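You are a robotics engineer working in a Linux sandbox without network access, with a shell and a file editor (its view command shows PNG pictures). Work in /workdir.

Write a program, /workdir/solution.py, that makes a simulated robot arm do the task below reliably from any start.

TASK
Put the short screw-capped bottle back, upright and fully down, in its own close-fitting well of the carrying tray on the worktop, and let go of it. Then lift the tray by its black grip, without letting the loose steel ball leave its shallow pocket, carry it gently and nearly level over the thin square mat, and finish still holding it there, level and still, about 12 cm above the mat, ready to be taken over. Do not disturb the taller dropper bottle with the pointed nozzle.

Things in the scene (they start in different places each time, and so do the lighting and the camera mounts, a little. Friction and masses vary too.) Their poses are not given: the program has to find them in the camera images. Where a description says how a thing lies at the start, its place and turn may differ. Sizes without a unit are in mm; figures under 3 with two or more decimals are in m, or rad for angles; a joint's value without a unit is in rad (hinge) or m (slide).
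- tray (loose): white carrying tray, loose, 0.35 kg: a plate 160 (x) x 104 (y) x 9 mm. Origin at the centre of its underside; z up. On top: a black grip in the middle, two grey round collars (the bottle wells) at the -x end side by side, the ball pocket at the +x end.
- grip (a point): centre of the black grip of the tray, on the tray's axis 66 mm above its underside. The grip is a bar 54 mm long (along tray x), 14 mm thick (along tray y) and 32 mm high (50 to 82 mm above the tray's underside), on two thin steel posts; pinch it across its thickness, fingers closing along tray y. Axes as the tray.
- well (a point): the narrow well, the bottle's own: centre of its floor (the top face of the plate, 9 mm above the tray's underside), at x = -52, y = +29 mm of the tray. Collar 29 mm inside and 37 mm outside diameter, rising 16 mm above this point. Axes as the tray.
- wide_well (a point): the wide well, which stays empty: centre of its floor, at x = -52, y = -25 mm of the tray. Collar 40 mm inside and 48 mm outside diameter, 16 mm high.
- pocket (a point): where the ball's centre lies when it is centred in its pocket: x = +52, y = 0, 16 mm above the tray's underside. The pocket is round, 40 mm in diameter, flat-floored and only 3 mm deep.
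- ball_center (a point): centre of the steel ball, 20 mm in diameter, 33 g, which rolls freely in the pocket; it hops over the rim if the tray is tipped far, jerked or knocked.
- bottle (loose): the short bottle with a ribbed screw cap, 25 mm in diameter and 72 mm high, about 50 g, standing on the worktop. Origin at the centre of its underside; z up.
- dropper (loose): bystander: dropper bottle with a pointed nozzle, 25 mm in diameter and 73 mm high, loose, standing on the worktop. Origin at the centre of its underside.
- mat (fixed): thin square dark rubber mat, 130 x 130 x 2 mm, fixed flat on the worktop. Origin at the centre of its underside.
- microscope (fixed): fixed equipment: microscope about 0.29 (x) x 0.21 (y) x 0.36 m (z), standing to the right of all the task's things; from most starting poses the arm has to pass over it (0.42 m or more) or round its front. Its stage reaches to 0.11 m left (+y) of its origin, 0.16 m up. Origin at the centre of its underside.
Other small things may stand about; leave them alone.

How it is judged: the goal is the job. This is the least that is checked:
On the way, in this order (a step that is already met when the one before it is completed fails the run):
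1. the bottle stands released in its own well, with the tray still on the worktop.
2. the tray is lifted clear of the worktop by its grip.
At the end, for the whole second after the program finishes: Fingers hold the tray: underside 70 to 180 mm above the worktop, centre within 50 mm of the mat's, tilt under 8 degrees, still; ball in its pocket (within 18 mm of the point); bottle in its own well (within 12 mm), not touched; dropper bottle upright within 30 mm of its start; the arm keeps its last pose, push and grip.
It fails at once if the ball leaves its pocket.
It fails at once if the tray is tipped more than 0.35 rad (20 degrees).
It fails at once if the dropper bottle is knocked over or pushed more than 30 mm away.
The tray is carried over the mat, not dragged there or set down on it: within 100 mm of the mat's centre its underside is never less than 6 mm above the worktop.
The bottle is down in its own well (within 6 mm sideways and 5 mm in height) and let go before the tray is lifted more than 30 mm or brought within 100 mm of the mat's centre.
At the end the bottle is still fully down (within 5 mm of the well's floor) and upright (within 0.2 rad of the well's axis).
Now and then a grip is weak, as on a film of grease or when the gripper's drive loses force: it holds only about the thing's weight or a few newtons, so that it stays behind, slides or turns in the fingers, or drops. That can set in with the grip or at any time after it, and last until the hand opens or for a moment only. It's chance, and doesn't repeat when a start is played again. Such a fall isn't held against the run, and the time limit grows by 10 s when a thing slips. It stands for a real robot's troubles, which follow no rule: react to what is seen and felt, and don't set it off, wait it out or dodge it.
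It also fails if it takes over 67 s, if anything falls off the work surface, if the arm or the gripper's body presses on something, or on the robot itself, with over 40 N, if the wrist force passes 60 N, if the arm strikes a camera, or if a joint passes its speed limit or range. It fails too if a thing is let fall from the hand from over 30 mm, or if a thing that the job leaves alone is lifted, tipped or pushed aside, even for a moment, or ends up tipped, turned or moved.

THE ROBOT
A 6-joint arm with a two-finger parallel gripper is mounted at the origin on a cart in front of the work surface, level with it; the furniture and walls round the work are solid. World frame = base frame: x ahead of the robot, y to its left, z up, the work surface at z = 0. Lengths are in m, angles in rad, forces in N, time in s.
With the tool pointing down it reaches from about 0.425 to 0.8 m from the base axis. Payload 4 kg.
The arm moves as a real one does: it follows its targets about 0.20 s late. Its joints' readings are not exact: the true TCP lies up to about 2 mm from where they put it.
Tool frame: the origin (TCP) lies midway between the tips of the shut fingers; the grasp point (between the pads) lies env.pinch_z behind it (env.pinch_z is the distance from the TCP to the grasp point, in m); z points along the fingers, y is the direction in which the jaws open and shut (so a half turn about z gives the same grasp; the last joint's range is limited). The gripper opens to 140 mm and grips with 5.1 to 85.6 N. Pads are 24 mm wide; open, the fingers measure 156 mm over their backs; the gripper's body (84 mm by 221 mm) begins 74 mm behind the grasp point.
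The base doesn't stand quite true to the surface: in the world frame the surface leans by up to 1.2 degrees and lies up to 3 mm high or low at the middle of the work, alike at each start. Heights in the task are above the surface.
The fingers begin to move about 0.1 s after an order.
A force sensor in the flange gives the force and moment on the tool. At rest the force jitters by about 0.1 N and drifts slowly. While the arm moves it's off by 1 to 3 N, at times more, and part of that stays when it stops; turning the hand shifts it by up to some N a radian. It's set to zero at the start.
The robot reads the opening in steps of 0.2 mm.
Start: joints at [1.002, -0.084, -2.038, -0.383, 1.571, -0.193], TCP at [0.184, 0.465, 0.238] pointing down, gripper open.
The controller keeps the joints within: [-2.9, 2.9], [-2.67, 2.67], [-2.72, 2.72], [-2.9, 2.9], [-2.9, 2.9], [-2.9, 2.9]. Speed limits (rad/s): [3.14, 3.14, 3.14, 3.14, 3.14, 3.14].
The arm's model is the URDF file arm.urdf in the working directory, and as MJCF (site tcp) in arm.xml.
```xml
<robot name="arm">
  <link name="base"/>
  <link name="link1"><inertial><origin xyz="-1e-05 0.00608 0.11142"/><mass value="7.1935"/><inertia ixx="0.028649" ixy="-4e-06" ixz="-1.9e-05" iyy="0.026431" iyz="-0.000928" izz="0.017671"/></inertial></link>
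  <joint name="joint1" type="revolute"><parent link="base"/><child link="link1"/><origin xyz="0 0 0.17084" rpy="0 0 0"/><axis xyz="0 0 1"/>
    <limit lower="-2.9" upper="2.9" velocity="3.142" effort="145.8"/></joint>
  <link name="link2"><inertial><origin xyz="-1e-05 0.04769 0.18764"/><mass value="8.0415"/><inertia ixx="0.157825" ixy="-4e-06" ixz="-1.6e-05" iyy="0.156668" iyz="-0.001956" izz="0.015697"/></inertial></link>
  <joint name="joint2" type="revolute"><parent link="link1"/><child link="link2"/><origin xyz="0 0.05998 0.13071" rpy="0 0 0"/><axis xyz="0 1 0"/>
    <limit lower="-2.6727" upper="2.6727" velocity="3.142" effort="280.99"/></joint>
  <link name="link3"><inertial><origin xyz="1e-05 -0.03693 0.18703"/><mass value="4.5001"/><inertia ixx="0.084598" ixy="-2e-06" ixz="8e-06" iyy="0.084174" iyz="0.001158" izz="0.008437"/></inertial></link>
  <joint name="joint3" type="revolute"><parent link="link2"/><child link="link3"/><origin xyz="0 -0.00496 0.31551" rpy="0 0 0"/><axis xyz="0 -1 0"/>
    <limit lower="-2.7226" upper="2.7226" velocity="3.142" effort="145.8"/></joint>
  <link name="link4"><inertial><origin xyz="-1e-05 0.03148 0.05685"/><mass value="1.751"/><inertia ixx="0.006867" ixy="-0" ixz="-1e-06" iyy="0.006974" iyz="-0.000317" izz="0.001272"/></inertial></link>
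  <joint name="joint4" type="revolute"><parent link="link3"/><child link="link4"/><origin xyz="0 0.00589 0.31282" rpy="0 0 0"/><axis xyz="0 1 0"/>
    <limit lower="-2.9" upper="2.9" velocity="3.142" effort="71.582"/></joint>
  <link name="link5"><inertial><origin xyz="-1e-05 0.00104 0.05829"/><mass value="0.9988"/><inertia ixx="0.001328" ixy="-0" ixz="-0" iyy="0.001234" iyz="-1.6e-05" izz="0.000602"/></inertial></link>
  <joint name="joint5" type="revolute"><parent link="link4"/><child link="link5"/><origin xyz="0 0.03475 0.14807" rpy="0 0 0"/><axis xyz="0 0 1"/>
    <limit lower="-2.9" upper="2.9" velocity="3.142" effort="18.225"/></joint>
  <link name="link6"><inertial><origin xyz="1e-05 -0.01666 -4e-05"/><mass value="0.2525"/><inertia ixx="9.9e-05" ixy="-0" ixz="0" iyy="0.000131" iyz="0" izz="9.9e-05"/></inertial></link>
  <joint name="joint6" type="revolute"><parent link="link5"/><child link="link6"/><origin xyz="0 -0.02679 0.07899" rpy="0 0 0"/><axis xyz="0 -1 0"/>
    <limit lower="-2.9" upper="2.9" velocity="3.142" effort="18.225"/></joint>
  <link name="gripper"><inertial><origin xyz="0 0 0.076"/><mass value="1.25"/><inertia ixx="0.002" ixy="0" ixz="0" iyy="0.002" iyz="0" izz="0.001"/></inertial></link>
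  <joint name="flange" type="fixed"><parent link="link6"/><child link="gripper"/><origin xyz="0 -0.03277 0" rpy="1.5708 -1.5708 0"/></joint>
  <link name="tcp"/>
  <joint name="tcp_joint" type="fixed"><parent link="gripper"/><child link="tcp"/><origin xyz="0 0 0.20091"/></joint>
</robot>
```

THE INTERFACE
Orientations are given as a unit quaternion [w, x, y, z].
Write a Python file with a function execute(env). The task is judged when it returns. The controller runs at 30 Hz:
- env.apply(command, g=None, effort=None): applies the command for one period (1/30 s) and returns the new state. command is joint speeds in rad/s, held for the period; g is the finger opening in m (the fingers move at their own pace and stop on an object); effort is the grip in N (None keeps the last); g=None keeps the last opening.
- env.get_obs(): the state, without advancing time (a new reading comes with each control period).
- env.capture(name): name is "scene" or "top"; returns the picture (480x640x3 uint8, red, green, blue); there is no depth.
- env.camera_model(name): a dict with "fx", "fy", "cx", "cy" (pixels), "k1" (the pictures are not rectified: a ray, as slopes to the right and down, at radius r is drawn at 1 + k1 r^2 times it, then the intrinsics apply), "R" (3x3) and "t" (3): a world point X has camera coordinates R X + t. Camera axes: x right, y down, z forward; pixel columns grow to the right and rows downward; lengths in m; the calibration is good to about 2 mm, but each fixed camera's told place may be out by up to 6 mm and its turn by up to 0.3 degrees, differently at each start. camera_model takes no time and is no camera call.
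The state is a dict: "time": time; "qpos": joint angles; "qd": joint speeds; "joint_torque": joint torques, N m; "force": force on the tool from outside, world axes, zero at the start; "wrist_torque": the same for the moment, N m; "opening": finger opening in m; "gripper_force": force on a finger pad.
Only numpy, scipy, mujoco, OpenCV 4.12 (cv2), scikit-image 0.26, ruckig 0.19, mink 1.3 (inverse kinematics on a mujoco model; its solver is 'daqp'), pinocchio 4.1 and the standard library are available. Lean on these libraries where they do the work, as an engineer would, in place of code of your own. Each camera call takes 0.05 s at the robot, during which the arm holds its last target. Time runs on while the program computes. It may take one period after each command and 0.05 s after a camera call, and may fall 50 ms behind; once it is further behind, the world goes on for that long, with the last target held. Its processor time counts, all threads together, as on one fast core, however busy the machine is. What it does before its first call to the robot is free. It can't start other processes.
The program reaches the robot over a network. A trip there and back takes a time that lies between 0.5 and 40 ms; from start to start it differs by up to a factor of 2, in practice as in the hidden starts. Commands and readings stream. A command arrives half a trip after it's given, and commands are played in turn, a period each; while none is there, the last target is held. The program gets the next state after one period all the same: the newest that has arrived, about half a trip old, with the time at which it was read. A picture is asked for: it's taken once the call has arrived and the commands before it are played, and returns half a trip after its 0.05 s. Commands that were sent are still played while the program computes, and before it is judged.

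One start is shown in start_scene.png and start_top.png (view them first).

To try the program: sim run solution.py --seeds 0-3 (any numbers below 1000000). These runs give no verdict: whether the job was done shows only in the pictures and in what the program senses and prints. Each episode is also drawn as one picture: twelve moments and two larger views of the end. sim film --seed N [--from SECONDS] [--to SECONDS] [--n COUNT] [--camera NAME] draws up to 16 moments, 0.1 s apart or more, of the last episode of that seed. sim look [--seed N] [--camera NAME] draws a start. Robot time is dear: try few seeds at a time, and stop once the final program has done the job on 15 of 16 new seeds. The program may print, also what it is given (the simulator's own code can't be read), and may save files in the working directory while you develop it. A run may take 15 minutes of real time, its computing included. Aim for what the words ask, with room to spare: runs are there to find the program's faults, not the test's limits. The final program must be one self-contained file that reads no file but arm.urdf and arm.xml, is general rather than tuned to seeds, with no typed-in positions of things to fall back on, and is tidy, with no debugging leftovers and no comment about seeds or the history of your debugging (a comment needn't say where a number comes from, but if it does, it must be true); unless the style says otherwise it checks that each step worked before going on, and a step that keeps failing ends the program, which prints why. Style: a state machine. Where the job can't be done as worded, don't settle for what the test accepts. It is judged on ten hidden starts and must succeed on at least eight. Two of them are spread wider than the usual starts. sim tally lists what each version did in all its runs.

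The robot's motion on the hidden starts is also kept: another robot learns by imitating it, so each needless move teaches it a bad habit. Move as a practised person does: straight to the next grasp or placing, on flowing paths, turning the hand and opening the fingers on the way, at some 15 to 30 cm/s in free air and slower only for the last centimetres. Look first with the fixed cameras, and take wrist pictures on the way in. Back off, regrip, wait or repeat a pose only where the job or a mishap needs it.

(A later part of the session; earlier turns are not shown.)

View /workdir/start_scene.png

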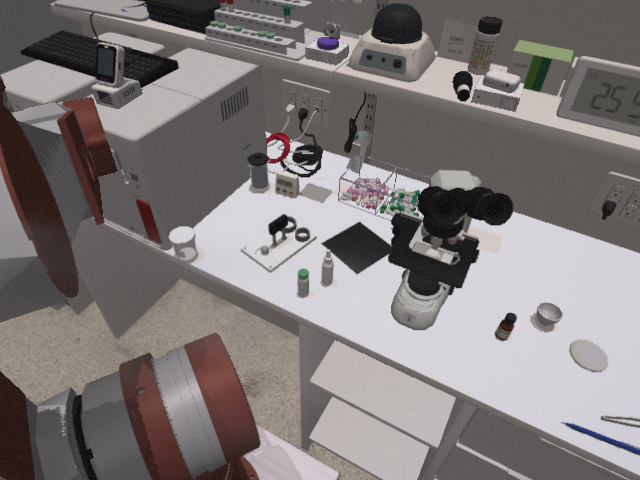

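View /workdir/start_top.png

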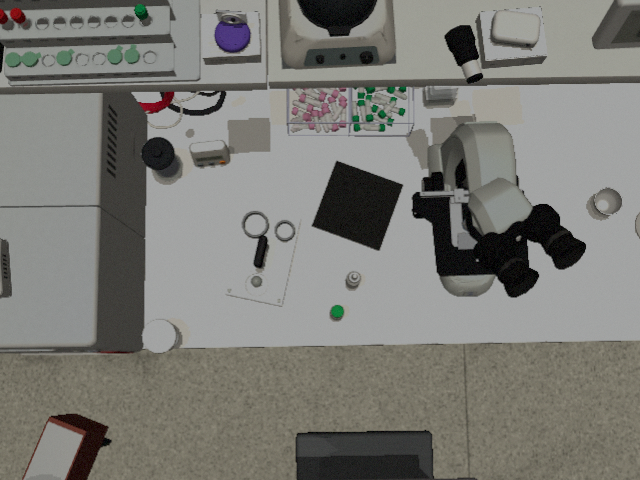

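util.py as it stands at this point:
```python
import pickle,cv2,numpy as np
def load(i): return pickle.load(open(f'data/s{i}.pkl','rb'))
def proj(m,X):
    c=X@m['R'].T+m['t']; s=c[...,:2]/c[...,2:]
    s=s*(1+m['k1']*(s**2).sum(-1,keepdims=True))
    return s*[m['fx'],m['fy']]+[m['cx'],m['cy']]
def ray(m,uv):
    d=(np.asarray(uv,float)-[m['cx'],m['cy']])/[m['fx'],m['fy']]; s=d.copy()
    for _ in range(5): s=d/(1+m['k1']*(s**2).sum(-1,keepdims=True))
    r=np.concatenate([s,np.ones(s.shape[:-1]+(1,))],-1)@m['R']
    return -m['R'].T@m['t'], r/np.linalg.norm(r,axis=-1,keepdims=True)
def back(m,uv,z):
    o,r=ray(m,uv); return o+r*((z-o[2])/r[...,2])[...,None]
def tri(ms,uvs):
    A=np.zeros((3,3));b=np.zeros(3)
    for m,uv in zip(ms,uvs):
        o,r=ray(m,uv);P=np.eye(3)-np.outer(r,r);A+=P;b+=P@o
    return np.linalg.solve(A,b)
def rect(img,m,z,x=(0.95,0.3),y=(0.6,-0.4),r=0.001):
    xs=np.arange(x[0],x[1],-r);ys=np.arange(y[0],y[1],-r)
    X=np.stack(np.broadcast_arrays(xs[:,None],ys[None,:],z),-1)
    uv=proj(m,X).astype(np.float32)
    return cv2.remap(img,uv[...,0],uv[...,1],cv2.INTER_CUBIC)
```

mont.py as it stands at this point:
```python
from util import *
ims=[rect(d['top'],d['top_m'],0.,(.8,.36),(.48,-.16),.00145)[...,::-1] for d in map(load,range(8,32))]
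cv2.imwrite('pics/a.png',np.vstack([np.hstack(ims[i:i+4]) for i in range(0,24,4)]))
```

```bash
cd /workdir; cat > solution.py <<'E'
"""Put the bottle into its well, then lift the tray and hold it over the mat.

The well leaves 2 mm of play, far less than the error of the cameras' told poses. So the
top camera is registered to the arm as it works, on the light back face of the gripper.
Hand poses and paths are checked against a MuJoCo model of the arm and its surroundings.

A hand pose is (x, y, z, yaw, pitch) of the grasp point; pitch turns about the closing axis.
Points in a horizontal plane are complex numbers, x + iy, where that is shorter.
"""
import collections
import enum
import itertools

import cv2
import mujoco
import numpy as np
import ruckig
from scipy.optimize import least_squares
from scipy.spatial.transform import Rotation

cv2.setNumThreads(1)
DT = 1 / 30
UP = np.array([0.0, 0.0, 1.0])
ARM_SPEC = mujoco.MjSpec.from_file("arm.xml")

# Calibration of this cell, measured with the top camera and by touch.
JOINT_OFFSETS = np.array([-1.65, -2.6, -5.1, 1.8, 3.2, 4.1]) * 1e-3  # true minus read
FIRST_MOVE_SHIFT = np.array([0, 0, 0, -4.7e-3, 0, 0])  # joint 4 settles when it first moves
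SURFACE = (0.0050, 0.0028, -0.0048)                    # z = a x + b y + c
FLANGE = 0.2009                                        # flange to TCP
FACE_HALF = np.array([0.0234, 0.1045])                 # the gripper's light back face
WORKTOP = (0.37, 0.78, -0.16, 0.42)                    # searched range of x and of y
FURNITURE = [((0.38, 0.90), (0.42, 0.90), (-0.1, 0.32)),     # cabinet on the left
             ((0.735, 1.0), (-0.6, 0.90), (0.335, 0.60))]    # shelf at the back
# The microscope's outline, from the leftmost tip of its stage.
MICROSCOPE = [((-0.025, 0.025), (-0.2, 0.0), (0, 0.143)),    # stage knob
              ((0.008, 0.060), (-0.2, -0.008), (0, 0.16)),   # slide holder
              ((-0.118, 0.020), (-0.2, -0.031), (0, 0.143)),  # stage
              ((-0.150, 0.140), (-0.2, -0.030), (0, 0.08)),  # foot
              ((-0.090, 0.140), (-0.2, -0.063), (0, 0.37)),  # column and head
              ((-0.180, -0.09), (-0.3, -0.095), (0.26, 0.37))]  # eyepieces

# The things.
BOTTLE_RADIUS, BOTTLE_HEIGHT = 0.0125, 0.072
CAP_TOP, CAP_MIDDLE = 0.071, 0.066
WELL, WIDE_WELL = -0.052 + 0.029j, -0.052 - 0.025j
PLATE_TOP, COLLAR_TOP, GRIP_THICKNESS = 0.009, 0.025, 0.014
BYSTANDER_RADIUS, BYSTANDER_HEIGHT = 0.018, 0.105  # covers the dropper with its nozzle
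HOLD_HEIGHT = 0.122

# Handling.
BOTTLE_EFFORT, TRAY_EFFORT = 16.0, 60.0
BOTTLE_OPENING, RELEASE_OPENING, TRAY_OPENING = 0.046, 0.036, 0.036
HOVER = 0.022         # the bottle's height over the well's floor where it starts to feel its way
FEEL_SPEED = 0.025
MARGIN = 0.014        # clearance sought along a path
MAX_TRIES = 4
Pace = collections.namedtuple("Pace", "speed accel jerk turn_speed turn_accel")
FREE = Pace(0.29, 1.1, 7.0, 1.7, 5.0)
LADEN = Pace(0.24, 0.9, 6.0, 1.4, 4.0)
GENTLE = Pace(0.16, 0.36, 1.3, 0.7, 1.2)


class Failure(Exception):
    """The job cannot go on."""


def surface(z):
    return SURFACE[0] * np.real(z) + SURFACE[1] * np.imag(z) + SURFACE[2]


def above(z, height):
    """The world points at a height over the worktop."""
    return np.stack([np.real(z), np.imag(z), surface(z) + height], -1)


def flat(points):
    return points[..., 0] + 1j * points[..., 1]


def smoothstep(u):
    u = np.clip(u, 0, 1)
    return u * u * (3 - 2 * u)


def disc(radius):
    return cv2.getStructuringElement(cv2.MORPH_ELLIPSE, (2 * radius + 1, 2 * radius + 1))


# ---------------------------------------------------------------------------- cameras

class Camera:
    def __init__(self, model, error=np.zeros(6)):
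        self.model = model
        self.focal = np.array([model["fx"], model["fy"]])
        self.centre = np.array([model["cx"], model["cy"]])
        self.R = model["R"] @ Rotation.from_rotvec(error[:3]).as_matrix().T
        self.origin = -model["R"].T @ model["t"] + error[3:]

    def project(self, points):
        local = (points - self.origin) @ self.R.T
        s = local[..., :2] / local[..., 2:]
        return s * (1 + self.model["k1"] * (s * s).sum(-1, keepdims=True)) * self.focal + self.centre

    def cast(self, pixels, point, normal):
        """Where the pixels' rays meet a plane."""
        s = drawn = (pixels - self.centre) / self.focal
        for _ in range(2):
            s = drawn / (1 + self.model["k1"] * (s * s).sum(-1, keepdims=True))
        rays = s @ self.R[:2] + self.R[2]
        return self.origin + rays * ((point - self.origin) @ normal / (rays @ normal))[..., None]

    def locate(self, pixels, height):
        """Where the pixels lie if they show something at this height over the worktop."""
        return flat(self.cast(pixels, above(0j, height), np.array([-SURFACE[0], -SURFACE[1], 1])))

    def sample(self, image, points):
        pixels = self.project(points).astype(np.float32)
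        return cv2.remap(image, pixels, None, cv2.INTER_LINEAR).astype(np.float32)

    def plan_view(self, image, height, step):
        """The image redrawn on a grid at a height over the worktop, and that grid."""
        grid = np.arange(*WORKTOP[:2], step)[:, None] + 1j * np.arange(*WORKTOP[2:], step)
        pixels = self.project(above(grid[::8, ::8], height)).astype(np.float32)
        pixels = cv2.warpAffine(pixels, np.diag([8.0, 8, 1])[:2], grid.shape[::-1],
                                borderMode=cv2.BORDER_REPLICATE)
        return cv2.remap(image, pixels, None, cv2.INTER_LINEAR), grid


class HandEye:
    """Corrects the top camera's pose from sightings of the gripper's back face."""
    PRIOR = np.array([0.002] * 3 + [0.003] * 3)

    def __init__(self, model):
        self.camera = Camera(model)
        self.error = np.zeros(6)
        self.views = []

    def add(self, image, flange, R, doubt):
        """Use one picture; doubt is how well the flange's place is known. True if it was seen."""
        pixels, axes, sides = self._edges(image, flange, R)
        if (axes == 0).sum() < 4 or (axes == 1).sum() < 3:
            return False
        self.views.append((flange, R, pixels, axes, sides, doubt * np.sqrt(len(axes) / 2)))
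        self.error = least_squares(self._misfit, self.error, loss="soft_l1", max_nfev=5).x
        self.camera = Camera(self.camera.model, self.error * self.PRIOR)
        return True

    def _misfit(self, error):
        camera = Camera(self.camera.model, error * self.PRIOR)
        misfit = [error]
        for flange, R, pixels, axes, sides, doubt in self.views:
            local = (camera.cast(pixels, flange, R[:, 2]) - flange) @ R
            misfit.append((local[np.arange(len(axes)), axes] - sides * FACE_HALF[axes]) / doubt)
        return np.concatenate(misfit)

    def _edges(self, image, flange, R):
        """Pixels on the edge between the face and its red frame, with the side each is on."""
        reach = 18
        x, y = np.arange(-30 - reach, 31 + reach) * 1e-3, np.arange(-111 - reach, 112 + reach) * 1e-3
        patch = self.camera.sample(image, flange + x[:, None, None] * R[:, 0] + y[:, None] * R[:, 1])
        red = np.clip((patch[..., 0] - patch[..., 1]) / (patch[..., 0] + patch[..., 1] + 20), 0, 0.25)
        past_x = np.abs(x[reach:-reach, None]) - FACE_HALF[0]
        past_y = np.abs(y[reach:-reach]) - FACE_HALF[1]
        past = np.maximum(past_x, past_y)
        frame = np.sign(past - 0.0005) * (np.abs(past - 0.0005) < 0.0025) * (past_y > -0.045)
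        match = cv2.matchTemplate(red, (frame * (1 + (past_y > past_x))).astype(np.float32), cv2.TM_CCORR)
        centre = flange + R[:, :2] @ (np.array(np.unravel_index(match.argmax(), match.shape)) - reach) * 1e-3

        lengthwise = np.arange(0.058, 0.1, 0.008)
        stations = [(0, s) for s in np.r_[-lengthwise, lengthwise]]
        stations += [(1, s) for s in np.linspace(-0.015, 0.015, 5)]
        across, along = np.arange(-28, 17) * 0.00025, np.linspace(-0.0035, 0.0035, 8)
        found = []
        for (axis, station), side in itertools.product(stations, (-1, 1)):
            normal, tangent = side * R[:, axis], R[:, 1 - axis]
            spot = centre + FACE_HALF[axis] * normal + station * tangent
            strip = self.camera.sample(image, spot + across[:, None, None] * normal + along[:, None] * tangent)
            grey = strip[:12].mean((0, 1))
            if grey[1] < 40 or strip[:12, :, 1].std() > 0.06 * grey[1] or abs(grey[0] / grey[1] - 1) > 0.2:
                continue
            r, g, _ = (strip.mean(1) / grey).T
            k = np.argmax(g < 0.72)
            if 14 <= k < len(across) - 4 and np.any(r[k:k + 8] > 1.2 * g[k:k + 8]):
                offset = np.interp(0.72, g[[k, k - 1]], across[[k, k - 1]])
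                found.append((*self.camera.project(spot + offset * normal), axis, side))
        found = np.reshape(found, (-1, 4))
        return found[:, :2], found[:, 2].astype(int), found[:, 3]


# ---------------------------------------------------------------------------- finding things

def balance(image, camera):
    """The image scaled so that the worktop's colour is (1, 1, 1)."""
    worktop = np.percentile(camera.plan_view(image, 0, 0.008)[0].reshape(-1, 3), 65, axis=0)
    return image.astype(np.float32) / worktop.astype(np.float32)


def grey_of(image):
    return cv2.cvtColor(image, cv2.COLOR_RGB2GRAY)


def find_tray(image, camera):
    """The tray's centre and unit x axis: two dark rings and a dark bar, rightly placed."""
    step = 0.0015
    grey = grey_of(image)
    view, grid = camera.plan_view(np.log(grey + 0.15), 0.015, step)
    lines = np.minimum(cv2.morphologyEx(view, cv2.MORPH_BLACKHAT, disc(4)), 0.3)

    def ring_response(radius):
        off = np.abs(np.hypot(*np.mgrid[-21:22, -21:22]) * step - radius)
        on, beside = np.clip((0.0028 - off) / step, 0, 1), np.clip((0.002 - np.abs(off - 0.006)) / step, 0, 1)
        return cv2.filter2D(lines, -1, (on / on.sum() - beside / beside.sum()).astype(np.float32))

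    wide, narrow = ring_response(0.022), ring_response(0.0165)
    peaks = np.flatnonzero(wide == cv2.dilate(wide, disc(3)))
    peaks = peaks[np.argsort(-wide.flat[peaks])[:10]]
    axes = np.exp(1j * np.radians(np.arange(0, 360, 2)))
    centres = grid.flat[peaks][:, None] - WIDE_WELL * axes
    cell = ((centres + WELL * axes - grid[0, 0]) / step).astype(np.complex64)
    bar = np.max([camera.sample(grey, above(centres + x * axes, 0.075)) for x in np.linspace(-0.02, 0.02, 7)], 0)
    score = (wide.flat[peaks][:, None] + cv2.remap(narrow, cell.imag, cell.real, cv2.INTER_LINEAR)
             + 0.4 * np.clip(1 - bar, 0, 0.5))
    i, j = np.unravel_index(score.argmax(), score.shape)
    if score[i, j] < 0.34:
        raise Failure("the tray is not to be seen")
    return refine_tray(grey, camera, centres[i, j], axes[j])


def refine_tray(grey, camera, centre, axis):
    """Fit a drawing of the collars, the grip and their shadows to the pixels (lengths in mm)."""
    pixels = camera.project(above(centre, 0.02)).astype(int) + np.mgrid[-52:53, -52:53].reshape(2, -1).T
    pixels = pixels[((pixels >= 0) & (pixels < grey.shape[::-1])).all(1)]
    floor, rim = ((camera.locate(pixels, h) - centre) / axis * 1e3 for h in (PLATE_TOP, COLLAR_TOP))
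    sight = rim - floor  # how far a line of sight moves sideways over a collar's height
    wells, inner = np.array([WELL, WIDE_WELL]) * 1e3, np.array([14.5, 20.0])
    to_collar = np.abs(np.abs((floor + sight / 2)[:, None] - wells) - inner - 2)
    at_grip = floor + sight * 57 / 16
    used = ((to_collar.min(1) < 7) | ((np.abs(at_grip.real) < 34) & (np.abs(at_grip.imag) < 15))
            | ((np.abs(floor.real + 10) < 62) & (np.abs(floor.imag) < 48) & (pixels % 2 == 0).all(1)))
    floor, sight, nearest = floor[used], sight[used], to_collar[used].argmin(1)
    seen = grey[pixels[used, 1], pixels[used, 0]].astype(float)
    levels = np.array([[42], [46], [52], [57], [62], [68], [72]]) / 16
    half_widths = np.array([[4], [7], [7], [7], [7], [7], [4]])

    def cover(depth):
        return np.clip(0.5 + depth / 2.2, 0, 1)

    def hits_collar(start, run, k):
        p = start - wells[k]
        closest = p + run * np.clip(-(p * np.conj(run)).real / (np.abs(run) ** 2 + 1e-9), 0, 1)
        farthest = np.maximum(np.abs(p), np.abs(p + run))
        return np.maximum(cover(inner[k] + 4 - np.abs(closest)) + cover(farthest - inner[k]) - 1, 0)

    def hits_grip(start, run):
        p = start + levels * run
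        return cover(np.minimum(26.5 - np.abs(p.real), half_widths - np.abs(p.imag)).max(0))

    def misfit(v):
        start, light = (floor - complex(*v[:2])) * np.exp(-1j * v[2] / 54), complex(*v[3:])
        grip = hits_grip(start, sight)
        collar = hits_collar(start, sight, nearest) * (1 - grip)
        radial = start + sight - wells[nearest]
        outward = np.abs(radial) - inner[nearest] - 2
        top = cover(2 - np.abs(outward)) * (1 - grip)
        wall = np.maximum(collar - top, 0)
        facing = wall * np.sign(outward) * radial / (np.abs(radial) + 1e-9)
        shade = np.max([hits_collar(start, light, 0), hits_collar(start, light, 1), hits_grip(start, light)], 0)
        plate = 1 - collar - grip
        parts = np.array([plate * (1 - shade), plate * shade, top, wall, facing.real, facing.imag, grip])
        return np.linalg.solve(parts @ parts.T + 1e-3 * np.eye(7), parts @ seen) @ parts - seen

    def fit(v):
        return least_squares(misfit, v, loss="soft_l1", f_scale=0.04, ftol=2e-3, max_nfev=10)

    def best_of(starts):
        return min(starts, key=lambda v: np.abs(misfit(v)).sum())

    lights = np.outer([2, 4.5, 8, 13, 20], np.exp(0.2j * np.pi * np.arange(10))).ravel()
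    first = fit(best_of(np.array([0, 0, 0, s.real, s.imag]) for s in lights))
    nudges = 1.5 * np.exp(0.25j * np.pi * np.arange(8))
    second = fit(best_of(first.x + [s.real, s.imag, 0, 0, 0] for s in nudges))
    v = min(first, second, key=lambda result: result.cost).x
    return centre + axis * complex(*v[:2]) * 1e-3, axis * np.exp(1j * v[2] / 54)


def find_cap(image, camera):
    """The green cap's pixel, its length over its width, and the direction of that width."""
    view, grid = camera.plan_view(image, CAP_TOP, 0.001)
    green = view[..., 1] - (view[..., 0] + view[..., 2]) / 2
    count, labels, stats, _ = cv2.connectedComponentsWithStats((green > 0.12).astype(np.uint8))
    blobs = [k for k in range(1, count) if 165 < stats[k, cv2.CC_STAT_AREA] < 700]
    if not blobs:
        return None
    blob = labels == max(blobs, key=lambda k: stats[k, cv2.CC_STAT_AREA])
    around = cv2.dilate(blob.astype(np.uint8), disc(2)) > 0
    weights = np.clip(green[around] / np.percentile(green[blob], 80) - 0.15, 0, 0.7)
    middle = np.average(grid[around], weights=weights)
    spread, directions = np.linalg.eigh(np.cov(grid[blob].real, grid[blob].imag))
    return camera.project(above(middle, CAP_TOP)), np.sqrt(spread[1] / spread[0]), complex(*directions[:, 0])


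def find_mat(image, camera):
    """The centre of the square that is dark inside and light all round."""
    step = 0.003
    view, grid = camera.plan_view(grey_of(image), 0.002, step)
    dark = np.clip((0.75 - view) / 0.3, 0, 1)
    cells = (np.mgrid[-36:37, -36:37].T @ [1j, 1]) * step
    best, centre = 0.55, None
    for angle in np.radians(np.arange(0, 90, 7.5)):
        turned = cells * np.exp(-1j * angle)
        size = np.maximum(np.abs(turned.real), np.abs(turned.imag))
        inside, outside = size < 0.064, (size > 0.066) & (size < 0.076)
        score = cv2.filter2D(dark, -1, (inside / inside.sum() - outside / outside.sum()).astype(np.float32))
        if score.max() > best:
            best, centre = score.max(), grid.flat[score.argmax()]
    if centre is None:
        raise Failure("the mat is not to be seen")
    return centre


def find_microscope(image, camera, mat):
    """The leftmost tip of the black stage that reaches in from the right."""
    view, grid = camera.plan_view(grey_of(image), 0.135, 0.0015)
    from_mat = camera.locate(camera.project(above(grid, 0.135)), 0.002) - mat
    dark = cv2.morphologyEx((view < 0.5).astype(np.uint8), cv2.MORPH_OPEN, disc(4))
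    dark[np.abs(from_mat) < 0.075] = 0
    count, labels, stats, _ = cv2.connectedComponentsWithStats(dark)
    blobs = [k for k in range(1, count) if stats[k, cv2.CC_STAT_LEFT] == 0]
    if not blobs:
        raise Failure("the microscope is not to be seen")
    stage = grid[labels == max(blobs, key=lambda k: stats[k, cv2.CC_STAT_AREA])]
    left = stage.imag.max()
    return stage[stage.imag > left - 0.008].real.mean() + 1j * left


def find_bystanders(top, top_camera, side, side_camera, known):
    """Small standing things: fine detail from above where the side view has something upright."""
    view, grid = top_camera.plan_view(grey_of(top), 0.07, 0.002)
    detail = cv2.morphologyEx(view, cv2.MORPH_CLOSE, disc(3)) - cv2.morphologyEx(view, cv2.MORPH_OPEN, disc(3))
    detail = cv2.filter2D(np.clip(detail / 0.18 - 0.2, 0, 1), -1, disc(5) / disc(5).sum())
    lightest = np.max([side_camera.plan_view(grey_of(side), h, 0.002)[0] for h in (0.015, 0.03, 0.045)], 0)
    score = detail * cv2.dilate(np.clip((1 - lightest) / 0.25, 0, 1), disc(5))
    score[known(grid)] = 0
    spots = []
    while score.max() > 0.42:
        spots.append(grid.flat[score.argmax()])
        score[np.abs(grid - spots[-1]) < 0.025] = 0
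    return spots


def find_body_direction(image, earlier, camera, cap, axis):
    """The direction from a lying bottle's base to its cap: the body is new in the picture."""
    change = np.minimum(np.abs(grey_of(image) - grey_of(earlier)), 0.25)
    body = np.linspace(0.015, 0.062, 16)[:, None] + 1j * np.linspace(-0.012, 0.012, 9)
    return max((axis, -axis), key=lambda u: camera.sample(change, above(cap - u * body, BOTTLE_RADIUS)).mean())


# ---------------------------------------------------------------------------- geometry and paths

def hand_rotation(pose):
    cy, sy, cp, sp = np.cos(pose[3]), np.sin(pose[3]), np.cos(pose[4]), np.sin(pose[4])
    return np.array([[cy * cp, sy, -cy * sp], [sy * cp, -cy, -sy * sp], [-sp, 0, -cp]])


def box(x, y, z, origin=0j, axis=1 + 0j):
    """A geom given by its ranges along the axes of a frame that is turned about z."""
    middle = origin + axis * complex(np.mean(x), np.mean(y))
    half_turn = np.angle(axis) / 2
    return dict(type=mujoco.mjtGeom.mjGEOM_BOX, pos=[middle.real, middle.imag, np.mean(z)],
                size=np.ptp([x, y, z], axis=1) / 2, quat=[np.cos(half_turn), 0, 0, np.sin(half_turn)])


def rod(start, end, radius):
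    return dict(type=mujoco.mjtGeom.mjGEOM_CYLINDER, fromto=[*start, *end], size=[radius, 0, 0])


class Kinematics:
    def __init__(self, pinch, spec=ARM_SPEC):
        self.model = spec.compile()
        self.data = mujoco.MjData(self.model)
        self.pinch = pinch
        self.limits = self.model.jnt_range[:, 1] - 0.05

    def forward(self, q):
        """The grasp point and the hand's rotation."""
        self.data.qpos[:] = q
        mujoco.mj_kinematics(self.model, self.data)
        R = self.data.site_xmat[0].reshape(3, 3).copy()
        return self.data.site_xpos[0] - self.pinch * R[:, 2], R

    def pose(self, q):
        p, R = self.forward(q)
        yaw = np.arctan2(R[0, 1], -R[1, 1])
        yaw += 2 * np.pi * np.round((q[0] - q[5] - yaw) / (2 * np.pi))
        return np.array([*p, yaw, np.arctan2(-R[2, 0], -R[2, 2])])

    def inverse(self, pose, q=None):
        """The joints for a pose, from q or else from the elbow-up posture; None if out of reach."""
        if q is None:
            bearing = np.arctan2(pose[1], pose[0]) - 0.18
            q = np.array([bearing, 0.45, -1.95, -0.83, np.pi / 2, bearing - pose[3]])
        goal, jacobian = hand_rotation(pose), np.zeros((6, 6))
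        for _ in range(15):
            p, R = self.forward(q)
            turn = goal @ R.T
            error = np.concatenate([pose[:3] - p, (turn - turn.T)[[2, 0, 1], [1, 2, 0]] / 2])
            if np.abs(error).max() < 1e-5:
                return q if np.all(np.abs(q) < self.limits) and q[2] < 0 and q[4] > 0.2 else None
            mujoco.mj_comPos(self.model, self.data)
            mujoco.mj_jac(self.model, self.data, jacobian[:3], jacobian[3:], p, self.model.site_bodyid[0])
            step = np.linalg.solve(jacobian, error)
            q = q + step / max(1, np.abs(step).max() / 0.5)
        return None


class Room(Kinematics):
    """Distances between obstacles and the arm with its fingers and its load (in flange axes)."""

    def __init__(self, pinch, obstacles, opening, load=()):
        spec = ARM_SPEC.copy()
        finger = (opening / 2, opening / 2 + 0.009)
        parts = {"link3": [rod((0, -0.04, 0), (0, -0.04, 0.31), 0.06)],
                 "link4": [rod((0, -0.102, 0), (0, 0.066, 0), 0.048), rod((0, 0.035, 0), (0, 0.035, 0.23), 0.038)],
                 "gripper": [rod((0, 0, -0.1), (0, 0, 0), 0.036),
                             box((-0.028, 0.028), (-0.111, 0.111), (0, 0.1155)),
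                             box((-0.058, 0), (-0.025, 0.025), (0, 0.1155)),
                             box((-0.012, 0.012), finger, (0.1155, FLANGE)),
                             box((-0.012, 0.012), np.negative(finger), (0.1155, FLANGE)), *load],
                 "world": obstacles}
        for name, geoms in parts.items():
            for geom in geoms:
                spec.body(name).add_geom(density=0, **geom)
        super().__init__(pinch, spec)
        self.fixed = len(obstacles)

    def clearance(self, poses, enough=MARGIN, floor=-1.0):
        """The least distance over the poses, up to `enough`; gives up once it is below `floor`."""
        least, q, n = enough, None, self.fixed
        for pose in poses:
            q = self.inverse(pose, q)
            if q is None:
                return -1.0
            centres = self.data.geom_xpos
            halves = (np.abs(self.data.geom_xmat).reshape(-1, 3, 3) @ self.model.geom_aabb[:, 3:, None])[..., 0]
            gaps = (np.abs(centres[:n, None] - centres[n:]) - halves[:n, None] - halves[n:]).max(-1)
            for i, j in np.argwhere(gaps < enough):
                least = min(least, mujoco.mj_geomDistance(self.model, self.data, i, n + j, enough, None))
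            if least < floor:
                break
        return least


def progress(length, turn, pace, end_speed=0.0):
    """The share of a move that is done after each period, limited in speed, acceleration and jerk."""
    length, turn = max(abs(length), 1e-4), max(abs(turn), 1e-4)
    task, trajectory = ruckig.InputParameter(1), ruckig.Trajectory(1)
    accel = min(pace.accel / length, pace.turn_accel / turn)
    task.target_position, task.target_velocity = [1.0], [end_speed / length]
    task.max_velocity = [min(pace.speed / length, pace.turn_speed / turn)]
    task.max_acceleration, task.max_jerk = [accel], [accel * pace.jerk / pace.accel]
    ruckig.Ruckig(1).calculate(task, trajectory)
    times = np.linspace(0, trajectory.duration, int(np.ceil(trajectory.duration / DT)) + 1)
    return np.array([trajectory.at_time(t)[0][0] for t in times])


def straight(start, goal, pace):
    move = goal - start
    return start + np.outer(progress(np.linalg.norm(move[:3]), np.abs(move[3:]).max(), pace), move)


Route = collections.namedtuple("Route", "poses crossing clearance")


def arch(start, goal, pace, top, rise, drop, bow, end_speed):
    """Up, across and down, overlapped into one flowing path.

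    The first `rise` and the last `drop` of height are vertical; `bow` bends the way across
    towards the base. Returns the poses and the slice of them that crosses.
    """
    move = goal - start
    across = progress(np.hypot(np.hypot(*move[:2]), 2.5 * bow), np.abs(move[3:]).max(), pace)
    climb, fall = top - start[2], top - goal[2]
    up = progress(climb, 0, pace) if climb > 0 else across
    down = progress(fall, 0, pace, end_speed)
    leave = np.searchsorted(up * climb, min(rise, 0.97 * climb)) if climb > 0 else 0
    lead = np.searchsorted(down * fall, fall - drop)
    sink = max(leave + len(across) - 1 - lead, int(0.7 * len(up)) if climb > 0 else 0)
    ticks = np.arange(max(sink + len(down), len(up)))

    def at(shares, first):
        return shares[np.clip(ticks - first, 0, len(shares) - 1)]

    s = at(across, leave)
    poses = start + np.outer(s, move)
    poses[:, 2] = start[2] + climb * at(up, 0) - fall * at(down, sink)
    middle = (start[:2] + goal[:2]) / 2
    poses[:, :2] -= np.outer(4 * s * (1 - s) * bow, middle / np.linalg.norm(middle))
    return poses, slice(leave, leave + len(across))


def plan_route(room, start, goal, pace, rise, drop, end_speed=0.0):
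    """The lowest, straightest arch that keeps clear, or else the one that keeps clearest."""
    lowest = max(start[2] + rise if rise else 0, goal[2] + drop)
    shapes = itertools.product((0.008 * bool(drop), 0.03, 0.06, 0.085, 0.12), (0, 0.03, 0.065), (0, 0.025, 0.055))
    shapes = sorted(shapes, key=lambda s: s[0] + s[1] + 1.2 * s[2])
    wanted = min(room.clearance([start + [0, 0, rise, 0, 0]]), room.clearance([goal + [0, 0, drop, 0, 0]]))
    wanted = max(0.85 * wanted, 0.004)
    best = Route(None, None, -1.0)
    for lift, steep, bow in shapes:
        if lift and not drop:
            continue
        poses, crossing = arch(start, goal, pace, lowest + lift, rise + steep, drop + steep * bool(drop), bow, end_speed)
        clearance = room.clearance(poses[crossing][::3], floor=best.clearance)
        if clearance > best.clearance + 0.001:
            best = Route(poses, crossing, clearance)
        if best.clearance >= wanted:
            break
    return best


# ---------------------------------------------------------------------------- the arm

class Arm:
    def __init__(self, env):
        self.env = env
        self.kinematics = Kinematics(env.pinch_z)
        self.state = env.get_obs()
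        self.q = self.joints() + FIRST_MOVE_SHIFT
        self.target = self.kinematics.pose(self.q)
        self.velocity = np.zeros(5)
        self.opening, self.effort = self.state["opening"], BOTTLE_EFFORT
        self.wrenches = collections.deque([self.wrench()] * 9, maxlen=9)

    def joints(self):
        return self.state["qpos"] + JOINT_OFFSETS

    def pose(self):
        return self.kinematics.pose(self.joints())

    def wrench(self):
        return np.concatenate([self.state["force"], self.state["wrist_torque"]])

    def recent_wrench(self):
        """The reading of a moment ago; the sensor wanders, so only changes from it mean contact."""
        return np.median(list(self.wrenches)[:6], axis=0)

    def step(self, pose):
        q = self.kinematics.inverse(pose, self.q)
        if q is None:
            raise Failure("the way leads out of the arm's reach")
        periods = max(1, int(np.ceil(np.abs(q - self.q).max() / DT / 2.5)))
        for _ in range(periods):
            self.state = self.env.apply((q - self.q) / DT / periods, self.opening, self.effort)
            self.wrenches.append(self.wrench())
        self.velocity = (pose - self.target) / periods
        self.q, self.target = q, np.array(pose)

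    def follow(self, poses, trouble=None):
        """Play the poses. False if it had to stop: for a bump, or because trouble() was true."""
        for pose in poses:
            self.step(pose)
            if np.linalg.norm((self.wrench() - self.recent_wrench())[:3]) > 10:
                self.step(self.pose() - 2 * self.velocity)
                return False
            if trouble and trouble():
                for velocity in np.linspace(self.velocity, 0, 7)[1:]:
                    self.step(self.target + velocity)
                return False
        return True

    def wait(self, seconds):
        for _ in range(round(seconds / DT)):
            self.step(self.target)

    def feel_down(self, expected, deepest, force=1.6):
        """Lower the hand, creeping near the expected height, until something pushes back.

        Returns the height and the wrench of the touch, or None if there was none.
        """
        lag = 0.2
        while self.pose()[2] > deepest:
            speed = np.clip((self.target[2] - expected) / lag, 0.007, FEEL_SPEED)
            self.step(self.target - [0, 0, speed * DT, 0, 0])
            before = self.recent_wrench()
            if (self.wrench() - before)[2] > force:
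                height = self.pose()[2]
                self.step(np.r_[self.target[:2], height, self.target[3:]])
                return height, self.wrench() - before
        return None

    def close(self, width, effort, speed=0.09):
        """Shut the fingers gently. True if they squeeze something of that width."""
        self.effort = BOTTLE_EFFORT
        while self.opening > width - 0.004:
            self.opening -= speed * DT
            self.step(self.target)
        self.opening, self.effort = 0.0, effort
        for _ in range(20):
            self.step(self.target)
            if self.holds(width, 0.85):
                return True
        return False

    def holds(self, width, share=0.5):
        return abs(self.state["opening"] - width) < 0.0016 and self.state["gripper_force"] > share * self.effort

    def open(self, width):
        self.opening = width
        gap = min(self.state["opening"] + 0.004, width - 0.001)
        for _ in range(20):
            self.step(self.target)
            if self.state["opening"] >= gap:
                return
        raise Failure("the fingers do not open")

    def picture(self):
        """A top picture, the flange's place and turn when it was taken, and the doubt in that place."""
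        before = self.state
        image = self.env.capture("top")
        self.state = self.env.get_obs()
        span = max(self.state["time"] - before["time"], 1e-3)
        q = self.joints() - (self.state["qpos"] - before["qpos"]) * min(0.05 / span, 1)
        p, R = self.kinematics.forward(q)
        velocity = (p - self.kinematics.forward(q - self.state["qd"] * DT)[0]) / DT
        doubt = 0.0001 + 0.015 * np.linalg.norm(velocity * [1, 1, 0.25])
        return image, p - (FLANGE - self.kinematics.pinch) * R[:, 2], R, doubt


# ---------------------------------------------------------------------------- the job

class State(enum.Enum):
    LOOK = "look at the worktop"
    REACH_BOTTLE = "reach for the bottle"
    GRIP_BOTTLE = "grip the bottle"
    CARRY_BOTTLE = "carry the bottle to the well"
    INSERT = "lower the bottle into the well"
    REACH_TRAY = "reach for the tray's grip"
    GRIP_TRAY = "grip the tray"
    CARRY_TRAY = "carry the tray over the mat"
    PUT_BOTTLE_BACK = "put the bottle down for a new grip"
    PUT_TRAY_BACK = "put the tray down for a new grip"
    STEP_BACK = "step back for a clear view"
    DONE = "done"


class Job:
    """The state machine: each state is the method of its name and returns the next state."""

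    def __init__(self, env):
        self.env = env
        self.pinch = env.pinch_z
        self.arm = Arm(env)
        self.eye = HandEye(env.camera_model("top"))
        self.first_picture = None
        # Sightings are kept as pixels, so that they gain from each correction of the camera.
        self.cap_pixel = self.well_pixels = self.mat_pixel = self.microscope_pixel = None
        self.bystander_pixels = []
        self.bottle_axis = UP
        self.bottle_rest = 0.0    # the height of what the bottle rests on
        self.pick_turn = self.place_turn = None   # (yaw, pitch) at the bottle and at the well
        self.base_in_hand = None  # the bottle's base from the grasp point, in hand axes
        self.picked_at = None     # the pose in which the thing in hand was gripped
        self.tray_gap = TRAY_OPENING

    def run(self):
        state, tries = State.LOOK, collections.Counter()
        while state is not State.DONE:
            tries[state] += 1
            if tries[state] > MAX_TRIES:
                raise Failure(f"tried {MAX_TRIES} times to {state.value}")
            state = getattr(self, state.name.lower())()

    def report(self, trouble, state):
        print(f"{self.arm.state['time']:.1f} s: {trouble}; will {state.value}")
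        return state

    # ---- where things are

    def tray(self):
        """The tray's centre and unit x axis."""
        well, wide = self.eye.camera.locate(self.well_pixels, COLLAR_TOP)
        axis = np.exp(1j * np.angle((well - wide) / (WELL - WIDE_WELL)))
        return well - WELL * axis, axis

    def well(self):
        return above(self.eye.camera.locate(self.well_pixels[0], COLLAR_TOP), PLATE_TOP)

    def standing(self):
        return self.bottle_axis[2] > 0.5

    def bottle_base(self):
        height, along = (CAP_TOP, CAP_TOP) if self.standing() else (BOTTLE_RADIUS, CAP_MIDDLE)
        height += self.bottle_rest
        return above(self.eye.camera.locate(self.cap_pixel, height), height) - along * self.bottle_axis

    def on_tray(self, spots, border=0.0):
        centre, axis = self.tray()
        local = (spots - centre) / axis
        return (np.abs(local.real) < 0.08 + border) & (np.abs(local.imag) < 0.052 + border)

    def tray_shape(self, centre=0j, axis=1 + 0j):
        """The plate with its collars and ball, the grip, and the bottle in its well."""
        well = centre + WELL * axis
        return [box((-0.08, 0.08), (-0.052, 0.052), (0, 0.026), centre, axis),
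                box((-0.027, 0.027), (-0.007, 0.007), (0, 0.082), centre, axis),
                rod((well.real, well.imag, 0), (well.real, well.imag, 0.081), 0.0135)]

    def room(self, opening, extra=(), load=(), worktop=0.0):
        camera = self.eye.camera
        stage = camera.locate(self.microscope_pixel, 0.135)
        obstacles = [box(*ranges) for ranges in FURNITURE] + [box(*ranges, stage) for ranges in MICROSCOPE]
        obstacles.append(box((0.38, 1.0), (-0.6, 0.9), (-0.1, worktop - 0.002)))
        for pixel in self.bystander_pixels:
            spot = camera.locate(pixel, 0.07)
            obstacles.append(rod(above(spot, 0), above(spot, BYSTANDER_HEIGHT), BYSTANDER_RADIUS))
        return Room(self.pinch, obstacles + list(extra), opening, load)

    def register(self):
        return self.eye.add(*self.arm.picture())

    # ---- choosing hand poses

    def pick_pose(self, yaw, pitch):
        if self.standing():
            return np.r_[self.bottle_base() + 0.054 * UP, yaw, pitch]
        tip = self.pinch * np.cos(pitch) + 0.012 * abs(np.sin(pitch))
        return np.r_[self.bottle_base() + 0.046 * self.bottle_axis + (tip + 0.002 - BOTTLE_RADIUS) * UP, yaw, pitch]

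    def in_hand(self, pose):
        """The bottle's base in hand axes; closing centres it between the fingers."""
        return (self.bottle_base() - pose[:3]) @ hand_rotation(pose) * [1, 0, 1]

    def place_pose(self, yaw, pitch, base_in_hand):
        pose = np.r_[0, 0, 0, yaw, pitch]
        pose[:3] = self.well() - hand_rotation(pose) @ base_in_hand
        return pose

    def choose_bottle_turns(self):
        """The hand's turns at the bottle and at the well: clear of everything, with little turning."""
        centre, axis = self.tray()
        plate, grip, _ = self.tray_shape(centre, axis)
        at_bottle = self.room(BOTTLE_OPENING, [grip], worktop=-0.012)
        at_well = self.room(RELEASE_OPENING, [plate, grip])
        now = self.arm.target[3]
        yaws = np.angle(axis) % (np.pi / 12) + np.arange(-12, 13) * np.pi / 12

        def cost(room, pose):
            clearance = room.clearance([pose], floor=0.002)
            hides_face = np.sin(pose[3] - np.arctan2(pose[1], pose[0])) ** 2
            return 400 * (MARGIN - clearance) + 0.3 * hides_face if clearance > 0.002 else np.inf

        best, choice = np.inf, None
        leans = (0, 0.3, -0.3, 0.55, -0.55) if self.standing() else (0.8, -0.8, 1.05, -1.05, 1.3, -1.3)
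        for lean in leans:
            handicap = 5 * abs(abs(lean) - abs(leans[0]))
            if best < handicap + 1.5:
                break
            if self.standing():
                picks = [self.pick_pose(yaw, lean) for yaw in yaws]
            else:
                heading = np.angle(flat(self.bottle_axis) * -np.sign(lean))
                picks = [self.pick_pose(heading + k * 2 * np.pi, lean - np.sign(lean) * np.pi / 2) for k in (-1, 0, 1)]
            pick_yaws, base = np.array([pose[3] for pose in picks]), self.in_hand(picks[0])
            pick_costs = np.array([cost(at_bottle, pose) for pose in picks]) + 0.2 * np.abs(pick_yaws - now)
            place_costs = np.array([cost(at_well, self.place_pose(yaw, lean, base)) for yaw in yaws])
            place_costs += 0.7 * np.abs((yaws - np.angle(axis) + np.pi / 2) % np.pi - np.pi / 2)
            total = handicap + pick_costs[:, None] + place_costs + 0.4 * np.abs(pick_yaws[:, None] - yaws)
            i, j = np.unravel_index(total.argmin(), total.shape)
            if total[i, j] < best:
                best, choice = total[i, j], (picks[i][3:], (yaws[j], lean))
        if choice is None:
            raise Failure("there is no room for the hand at the bottle or at the well")
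        self.pick_turn, self.place_turn = choice

    def choose_tray_grasp(self):
        """The pose at the grip, and how far off centre it must be to keep the gripper's body clear."""
        centre, axis = self.tray()
        room = self.room(TRAY_OPENING)
        yaws = np.angle(axis) + np.pi * np.arange(-2, 3)
        yaws = yaws[np.abs(yaws - np.angle(centre) + 0.18) < 2.85]
        options = itertools.product(yaws, (0.062, 0.070, 0.076), np.arange(-12, 13) * 0.004)
        for yaw, height, aside in sorted(options, key=lambda o: 0.004 * abs(o[0] - self.arm.target[3])
                                         + 0.4 * o[1] + abs(o[2])):
            pose = np.r_[above(centre + axis * complex(-0.002, aside), height), yaw, 0]
            if room.clearance([pose, pose + [0, 0, 0.04, 0, 0]], floor=0.005) >= 0.005:
                return pose, abs(aside)
        raise Failure("there is no room for the hand at the tray's grip")

    def tray_room(self):
        """The room with the tray in hand."""
        _, axis = self.tray()
        ahead = np.sign((axis * np.exp(-1j * self.picked_at[3])).real)
        underside = FLANGE - self.pinch + self.picked_at[2] - surface(flat(self.picked_at))
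        x, y = WELL.real * ahead, -WELL.imag * ahead
        load = [box((-0.082, 0.082), (-0.053, 0.053), (underside - 0.026, underside)),
                rod((x, y, underside - 0.081), (x, y, underside), 0.0135)]
        return self.room(GRIP_THICKNESS, load=load)

    def plan_tray_route(self):
        """The way to the hold over the mat, turning or shifting the tray only as room demands."""
        room, start = self.tray_room(), self.arm.target
        mat = self.eye.camera.locate(self.mat_pixel, 0.002)
        height = HOLD_HEIGHT + self.picked_at[2] - surface(flat(self.picked_at))
        shifts = [0j, *np.outer([0.01, 0.02, 0.03], np.exp(0.25j * np.pi * np.arange(8))).ravel()]
        options = sorted(itertools.product(np.arange(-8, 9) * 0.2, shifts), key=lambda o: abs(o[0]) + 45 * abs(o[1]))
        goals = (np.r_[above(mat + shift, height), start[3] + turn, 0] for turn, shift in options)
        best = Route(None, None, -1.0)
        for goal in itertools.islice((g for g in goals if room.clearance([g], floor=0.012) >= 0.012), 6):
            route = plan_route(room, start, goal, GENTLE, 0.03, 0)
            best = max(best, route, key=lambda r: r.clearance)
            if best.clearance > 0.004:
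                break
        return self.checked(best, "to the mat")

    @staticmethod
    def checked(route, where):
        if route.clearance < 0.001:
            raise Failure(f"there is no clear way {where}")
        return route

    def approach(self, route, goal, trouble=None):
        """Follow a route, registering the camera on the way in and steering to the goal as then seen."""
        cut = min(route.crossing.stop + 1, len(route.poses) - 8)
        if not self.arm.follow(route.poses[:cut], trouble):
            return False
        self.register()
        rest = route.poses[cut:]
        blend = smoothstep(np.arange(1, len(rest) + 1) / min(len(rest), 8))
        return self.arm.follow(rest + np.outer(blend, goal() - rest[-1]), trouble)

    def bottle_slips(self):
        return not self.arm.holds(2 * BOTTLE_RADIUS)

    def tray_slips(self):
        return not self.arm.holds(GRIP_THICKNESS)

    def hand_empty(self):
        return self.arm.state["opening"] < 0.006

    # ---- states

    def look(self):
        picture = self.arm.picture()
        self.eye.add(*picture)
        camera = self.eye.camera
        top = balance(picture[0], camera)
        centre, axis = find_tray(top, camera)
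        self.well_pixels = camera.project(above(centre + axis * np.array([WELL, WIDE_WELL]), COLLAR_TOP))
        cap = find_cap(top, camera)
        if cap is None:
            raise Failure("the bottle is not to be seen")
        self.cap_pixel, elongation, short_side = cap
        self.bottle_axis, self.bottle_rest = UP, 0.0
        if self.first_picture is None:
            self.first_picture = top
            self.survey(top)
        elif elongation > 1.25:
            cap = camera.locate(self.cap_pixel, BOTTLE_RADIUS)
            heading = find_body_direction(top, self.first_picture, camera, cap, short_side)
            self.bottle_axis = np.array([heading.real, heading.imag, 0])
        if self.on_tray(flat(self.bottle_base() + 0.03 * self.bottle_axis)):
            self.bottle_rest = PLATE_TOP
        if self.standing() and np.linalg.norm(self.bottle_base() - self.well()) < 0.005:
            return State.REACH_TRAY
        return State.REACH_BOTTLE

    def survey(self, top):
        """Find what stays put: the mat, the microscope and the bystanders."""
        camera, side_camera = self.eye.camera, Camera(self.env.camera_model("scene"))
        side = balance(self.env.capture("scene"), side_camera)
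        mat = find_mat(top, camera)
        stage = find_microscope(top, camera, mat)
        bottle = flat(self.bottle_base())

        def known(spots):
            low = camera.locate(camera.project(above(spots, 0.07)), 0.02)
            microscope = (spots.imag < stage.imag) & (spots.real > stage.real - 0.13)
            return self.on_tray(low, 0.008) | (np.abs(spots - bottle) < 0.028) | microscope

        spots = find_bystanders(top, camera, side, side_camera, known)
        self.mat_pixel = camera.project(above(mat, 0.002))
        self.microscope_pixel = camera.project(above(stage, 0.135))
        self.bystander_pixels = [camera.project(above(spot, 0.07)) for spot in spots]

    def reach_bottle(self):
        self.choose_bottle_turns()
        base = self.bottle_base()
        bottle = rod(base, base + BOTTLE_HEIGHT * self.bottle_axis, BOTTLE_RADIUS)
        room = self.room(BOTTLE_OPENING, [bottle, *self.tray_shape(*self.tray())[:2]])
        route = plan_route(room, self.arm.target, self.pick_pose(*self.pick_turn), FREE, 0, 0.05)
        self.arm.opening = BOTTLE_OPENING
        if not self.approach(self.checked(route, "to the bottle"), lambda: self.pick_pose(*self.pick_turn)):
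            return self.report("bumped into something", State.STEP_BACK)
        return State.GRIP_BOTTLE

    def grip_bottle(self):
        if not self.arm.close(2 * BOTTLE_RADIUS, BOTTLE_EFFORT):
            if abs(self.arm.state["opening"] - 2 * BOTTLE_RADIUS) > 0.0016:
                return self.report("the fingers missed the bottle", State.STEP_BACK)
            self.arm.open(RELEASE_OPENING)
            return self.report("the grip is weak", State.GRIP_BOTTLE)
        self.register()
        self.picked_at = self.arm.target
        self.base_in_hand = self.in_hand(self.arm.pose())
        return State.CARRY_BOTTLE

    def bottle_room(self):
        base = self.base_in_hand + (FLANGE - self.pinch) * UP
        axis = self.bottle_axis @ hand_rotation(self.picked_at)
        load = [rod(base, base + BOTTLE_HEIGHT * axis, BOTTLE_RADIUS)]
        return self.room(2 * BOTTLE_RADIUS, self.tray_shape(*self.tray())[:2], load)

    def hover_pose(self):
        return self.place_pose(*self.place_turn, self.base_in_hand) + [0, 0, HOVER, 0, 0]

    def carry_bottle(self):
        route = plan_route(self.bottle_room(), self.arm.target, self.hover_pose(), LADEN, 0.035, 0.018, FEEL_SPEED)
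        if not self.approach(self.checked(route, "to the well"), self.hover_pose, self.bottle_slips):
            return self.report("the bottle slipped", State.PUT_BOTTLE_BACK)
        return State.INSERT

    def insert(self):
        seated = self.hover_pose()[2] - HOVER
        for _ in range(MAX_TRIES):
            touch = self.arm.feel_down(seated, seated - 0.006)
            if touch is None or self.hand_empty():
                self.arm.open(RELEASE_OPENING)
                return self.report("did not feel the well's floor", State.STEP_BACK)
            height, wrench = touch
            if height < seated + 0.011:
                self.arm.open(RELEASE_OPENING)
                return State.REACH_TRAY
            if self.bottle_slips():
                break
            # It stands on the collar: the moment about its base tells on which side.
            lever = hand_rotation(self.arm.target) @ (self.base_in_hand + (FLANGE - self.pinch) * UP)
            moment = wrench[3:] - np.cross(lever, wrench[:3])
            away = np.array([moment[1], -moment[0]]) / np.hypot(*moment[:2])
            self.report("the bottle met the collar", State.INSERT)
            lifted = self.arm.target + [0, 0, 0.003, 0, 0]
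            self.arm.follow(straight(self.arm.target, lifted, LADEN))
            self.arm.follow(straight(lifted, lifted + [*(0.0024 * away), 0, 0, 0], LADEN))
            self.arm.wait(0.3)
        return self.report("the bottle does not go in", State.PUT_BOTTLE_BACK)

    def reach_tray(self):
        pose, aside = self.choose_tray_grasp()
        self.tray_gap = TRAY_OPENING + 2 * aside
        room = self.room(TRAY_OPENING, self.tray_shape(*self.tray()))
        start = self.arm.target
        clear = self.well()[2] + BOTTLE_HEIGHT + self.pinch + 0.008
        route = plan_route(room, start, pose, FREE, max(clear - start[2], 0), clear - pose[2])
        poses, crossing, _ = self.checked(route, "to the tray's grip")
        arrived = self.arm.follow(poses[:crossing.start + 4])
        self.arm.opening = self.tray_gap
        if not (arrived and self.arm.follow(poses[crossing.start + 4:])):
            return self.report("bumped into something", State.STEP_BACK)
        return State.GRIP_TRAY

    def grip_tray(self):
        # Off centre, one finger first slides the tray over, so it closes slowly.
        speed = 0.09 if self.tray_gap <= TRAY_OPENING else 0.05
        if not self.arm.close(GRIP_THICKNESS, TRAY_EFFORT, speed):
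            if abs(self.arm.state["opening"] - GRIP_THICKNESS) > 0.0016:
                return self.report("the fingers missed the grip", State.STEP_BACK)
            self.arm.open(TRAY_OPENING)
            return self.report("the grip is weak", State.GRIP_TRAY)
        self.picked_at = self.arm.target
        return State.CARRY_TRAY

    def carry_tray(self):
        poses = self.plan_tray_route().poses
        if not self.arm.follow([*poses, *[poses[-1]] * 15], self.tray_slips):
            return self.report("the tray slipped", State.PUT_TRAY_BACK)
        return State.DONE

    def put_bottle_back(self):
        return State.STEP_BACK

    def put_tray_back(self):
        return State.STEP_BACK

    def step_back(self):
        self.arm.open(max(self.arm.opening, RELEASE_OPENING))
        start = self.arm.target
        goal = np.r_[0.30, 0.25, 0.22, 0.3 + np.pi * np.clip(np.round((start[3] - 0.3) / np.pi), 0, 0), 0]
        room = self.room(self.arm.opening, self.tray_shape(*self.tray()))
        route = plan_route(room, start, goal, FREE, max(0.11 - start[2], 0.01), 0)
        self.arm.follow(self.checked(route, "back from the worktop").poses)
        self.arm.wait(0.4)
        return State.LOOK


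def execute(env):
    try:
        Job(env).run()
    except Failure as failure:
        print(f"Stopped: {failure}.")
    else:
        print("The tray is held over the mat, with the bottle in its well.")
E
cat > fake.py <<'E'
import pickle,numpy as np,time,sys,cv2,cProfile,pstats
import solution as S
class Env:
    pinch_z=.0115
    def __init__(s,i):
        s.d=pickle.load(open(f'data/s{i}.pkl','rb'));s.o=dict(s.d['obs']);s.w=None;s.n=0
    def get_obs(s): return dict(s.o)
    def capture(s,n): return s.d[n]
    def camera_model(s,n): return s.d[n+'_m']
    def apply(s,v,g,e):
        o=s.o;o['qpos']=o['qpos']+v/30+(S.FIRST_MOVE_SHIFT if s.n==0 else 0);s.n+=1;o['time']+=1/30;o['qd']=v
        p=s.job.arm.kinematics.forward(o['qpos']+S.JOINT_OFFSETS)[0];w=.025 if not s.tray else .014
        o['opening']=max(g,w);o['gripper_force']=e if g<w else 0
        o['force']=np.array([0,0,3. if s.ins and p[2]<s.job.hover_pose()[2]-S.HOVER else 0]);s.vmax=max(s.vmax,abs(v).max())
        return dict(o)
def run(i,mod=None):
    env=Env(i);J=S.Job(env);env.job=J;env.vmax=0;J.register=lambda:True
    st=S.State.LOOK;out=[];routes=[]
    ck=S.Job.checked
    J.checked=lambda r,w:(routes.append(r),ck(r,w))[1]
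    try:
      while st is not S.State.DONE:
        env.ins=st is S.State.INSERT;env.tray='TRAY' in st.name and st is not S.State.REACH_TRAY
        t=time.process_time();n=st.name;st=getattr(J,n.lower())();out.append(int(1e3*(time.process_time()-t)))
        if n=='LOOK' and mod: mod(J)
    except S.Failure as e: print('FAIL',e);return J,False
    c,a=J.tray();mat=J.eye.camera.locate(J.mat_pixel,0)
    print(i,'cpu',out,'T %.1f v %.1f'%(env.o['time'],env.vmax),'pick',np.round(J.pick_turn,2),'place',np.round(J.place_turn,2),'grip',np.round(J.picked_at[2:4],3),'gap %.3f'%J.tray_gap,'end %.3f %.2f'%(abs(S.flat(J.arm.target)-mat),J.arm.target[3]-J.picked_at[3]),'clr',[round(r.clearance*1e3) for r in routes],'top',[round(r.poses[:,2].max()*1e3) for r in routes[1:]],np.round(J.eye.camera.locate(J.microscope_pixel,.135),3))
    return J,True
if __name__=='__main__':
  ims=[]
  for i in range(32):
    J,_=run(i);im=J.env.d['top'][...,::-1].copy()
    for p in J.bystander_pixels: cv2.circle(im,tuple(int(a) for a in p),10,(0,0,255))
    for p in (J.cap_pixel,J.mat_pixel,J.microscope_pixel,*J.well_pixels): cv2.circle(im,tuple(int(a) for a in p),2,(255,0,255),-1)
    ims.append(im[110:380,130:470])
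  cv2.imwrite('pics/a.png',np.vstack([np.hstack(ims[i:i+5]) for i in range(0,30,5)]))
E
OMP_NUM_THREADS=1 python fake.py
```

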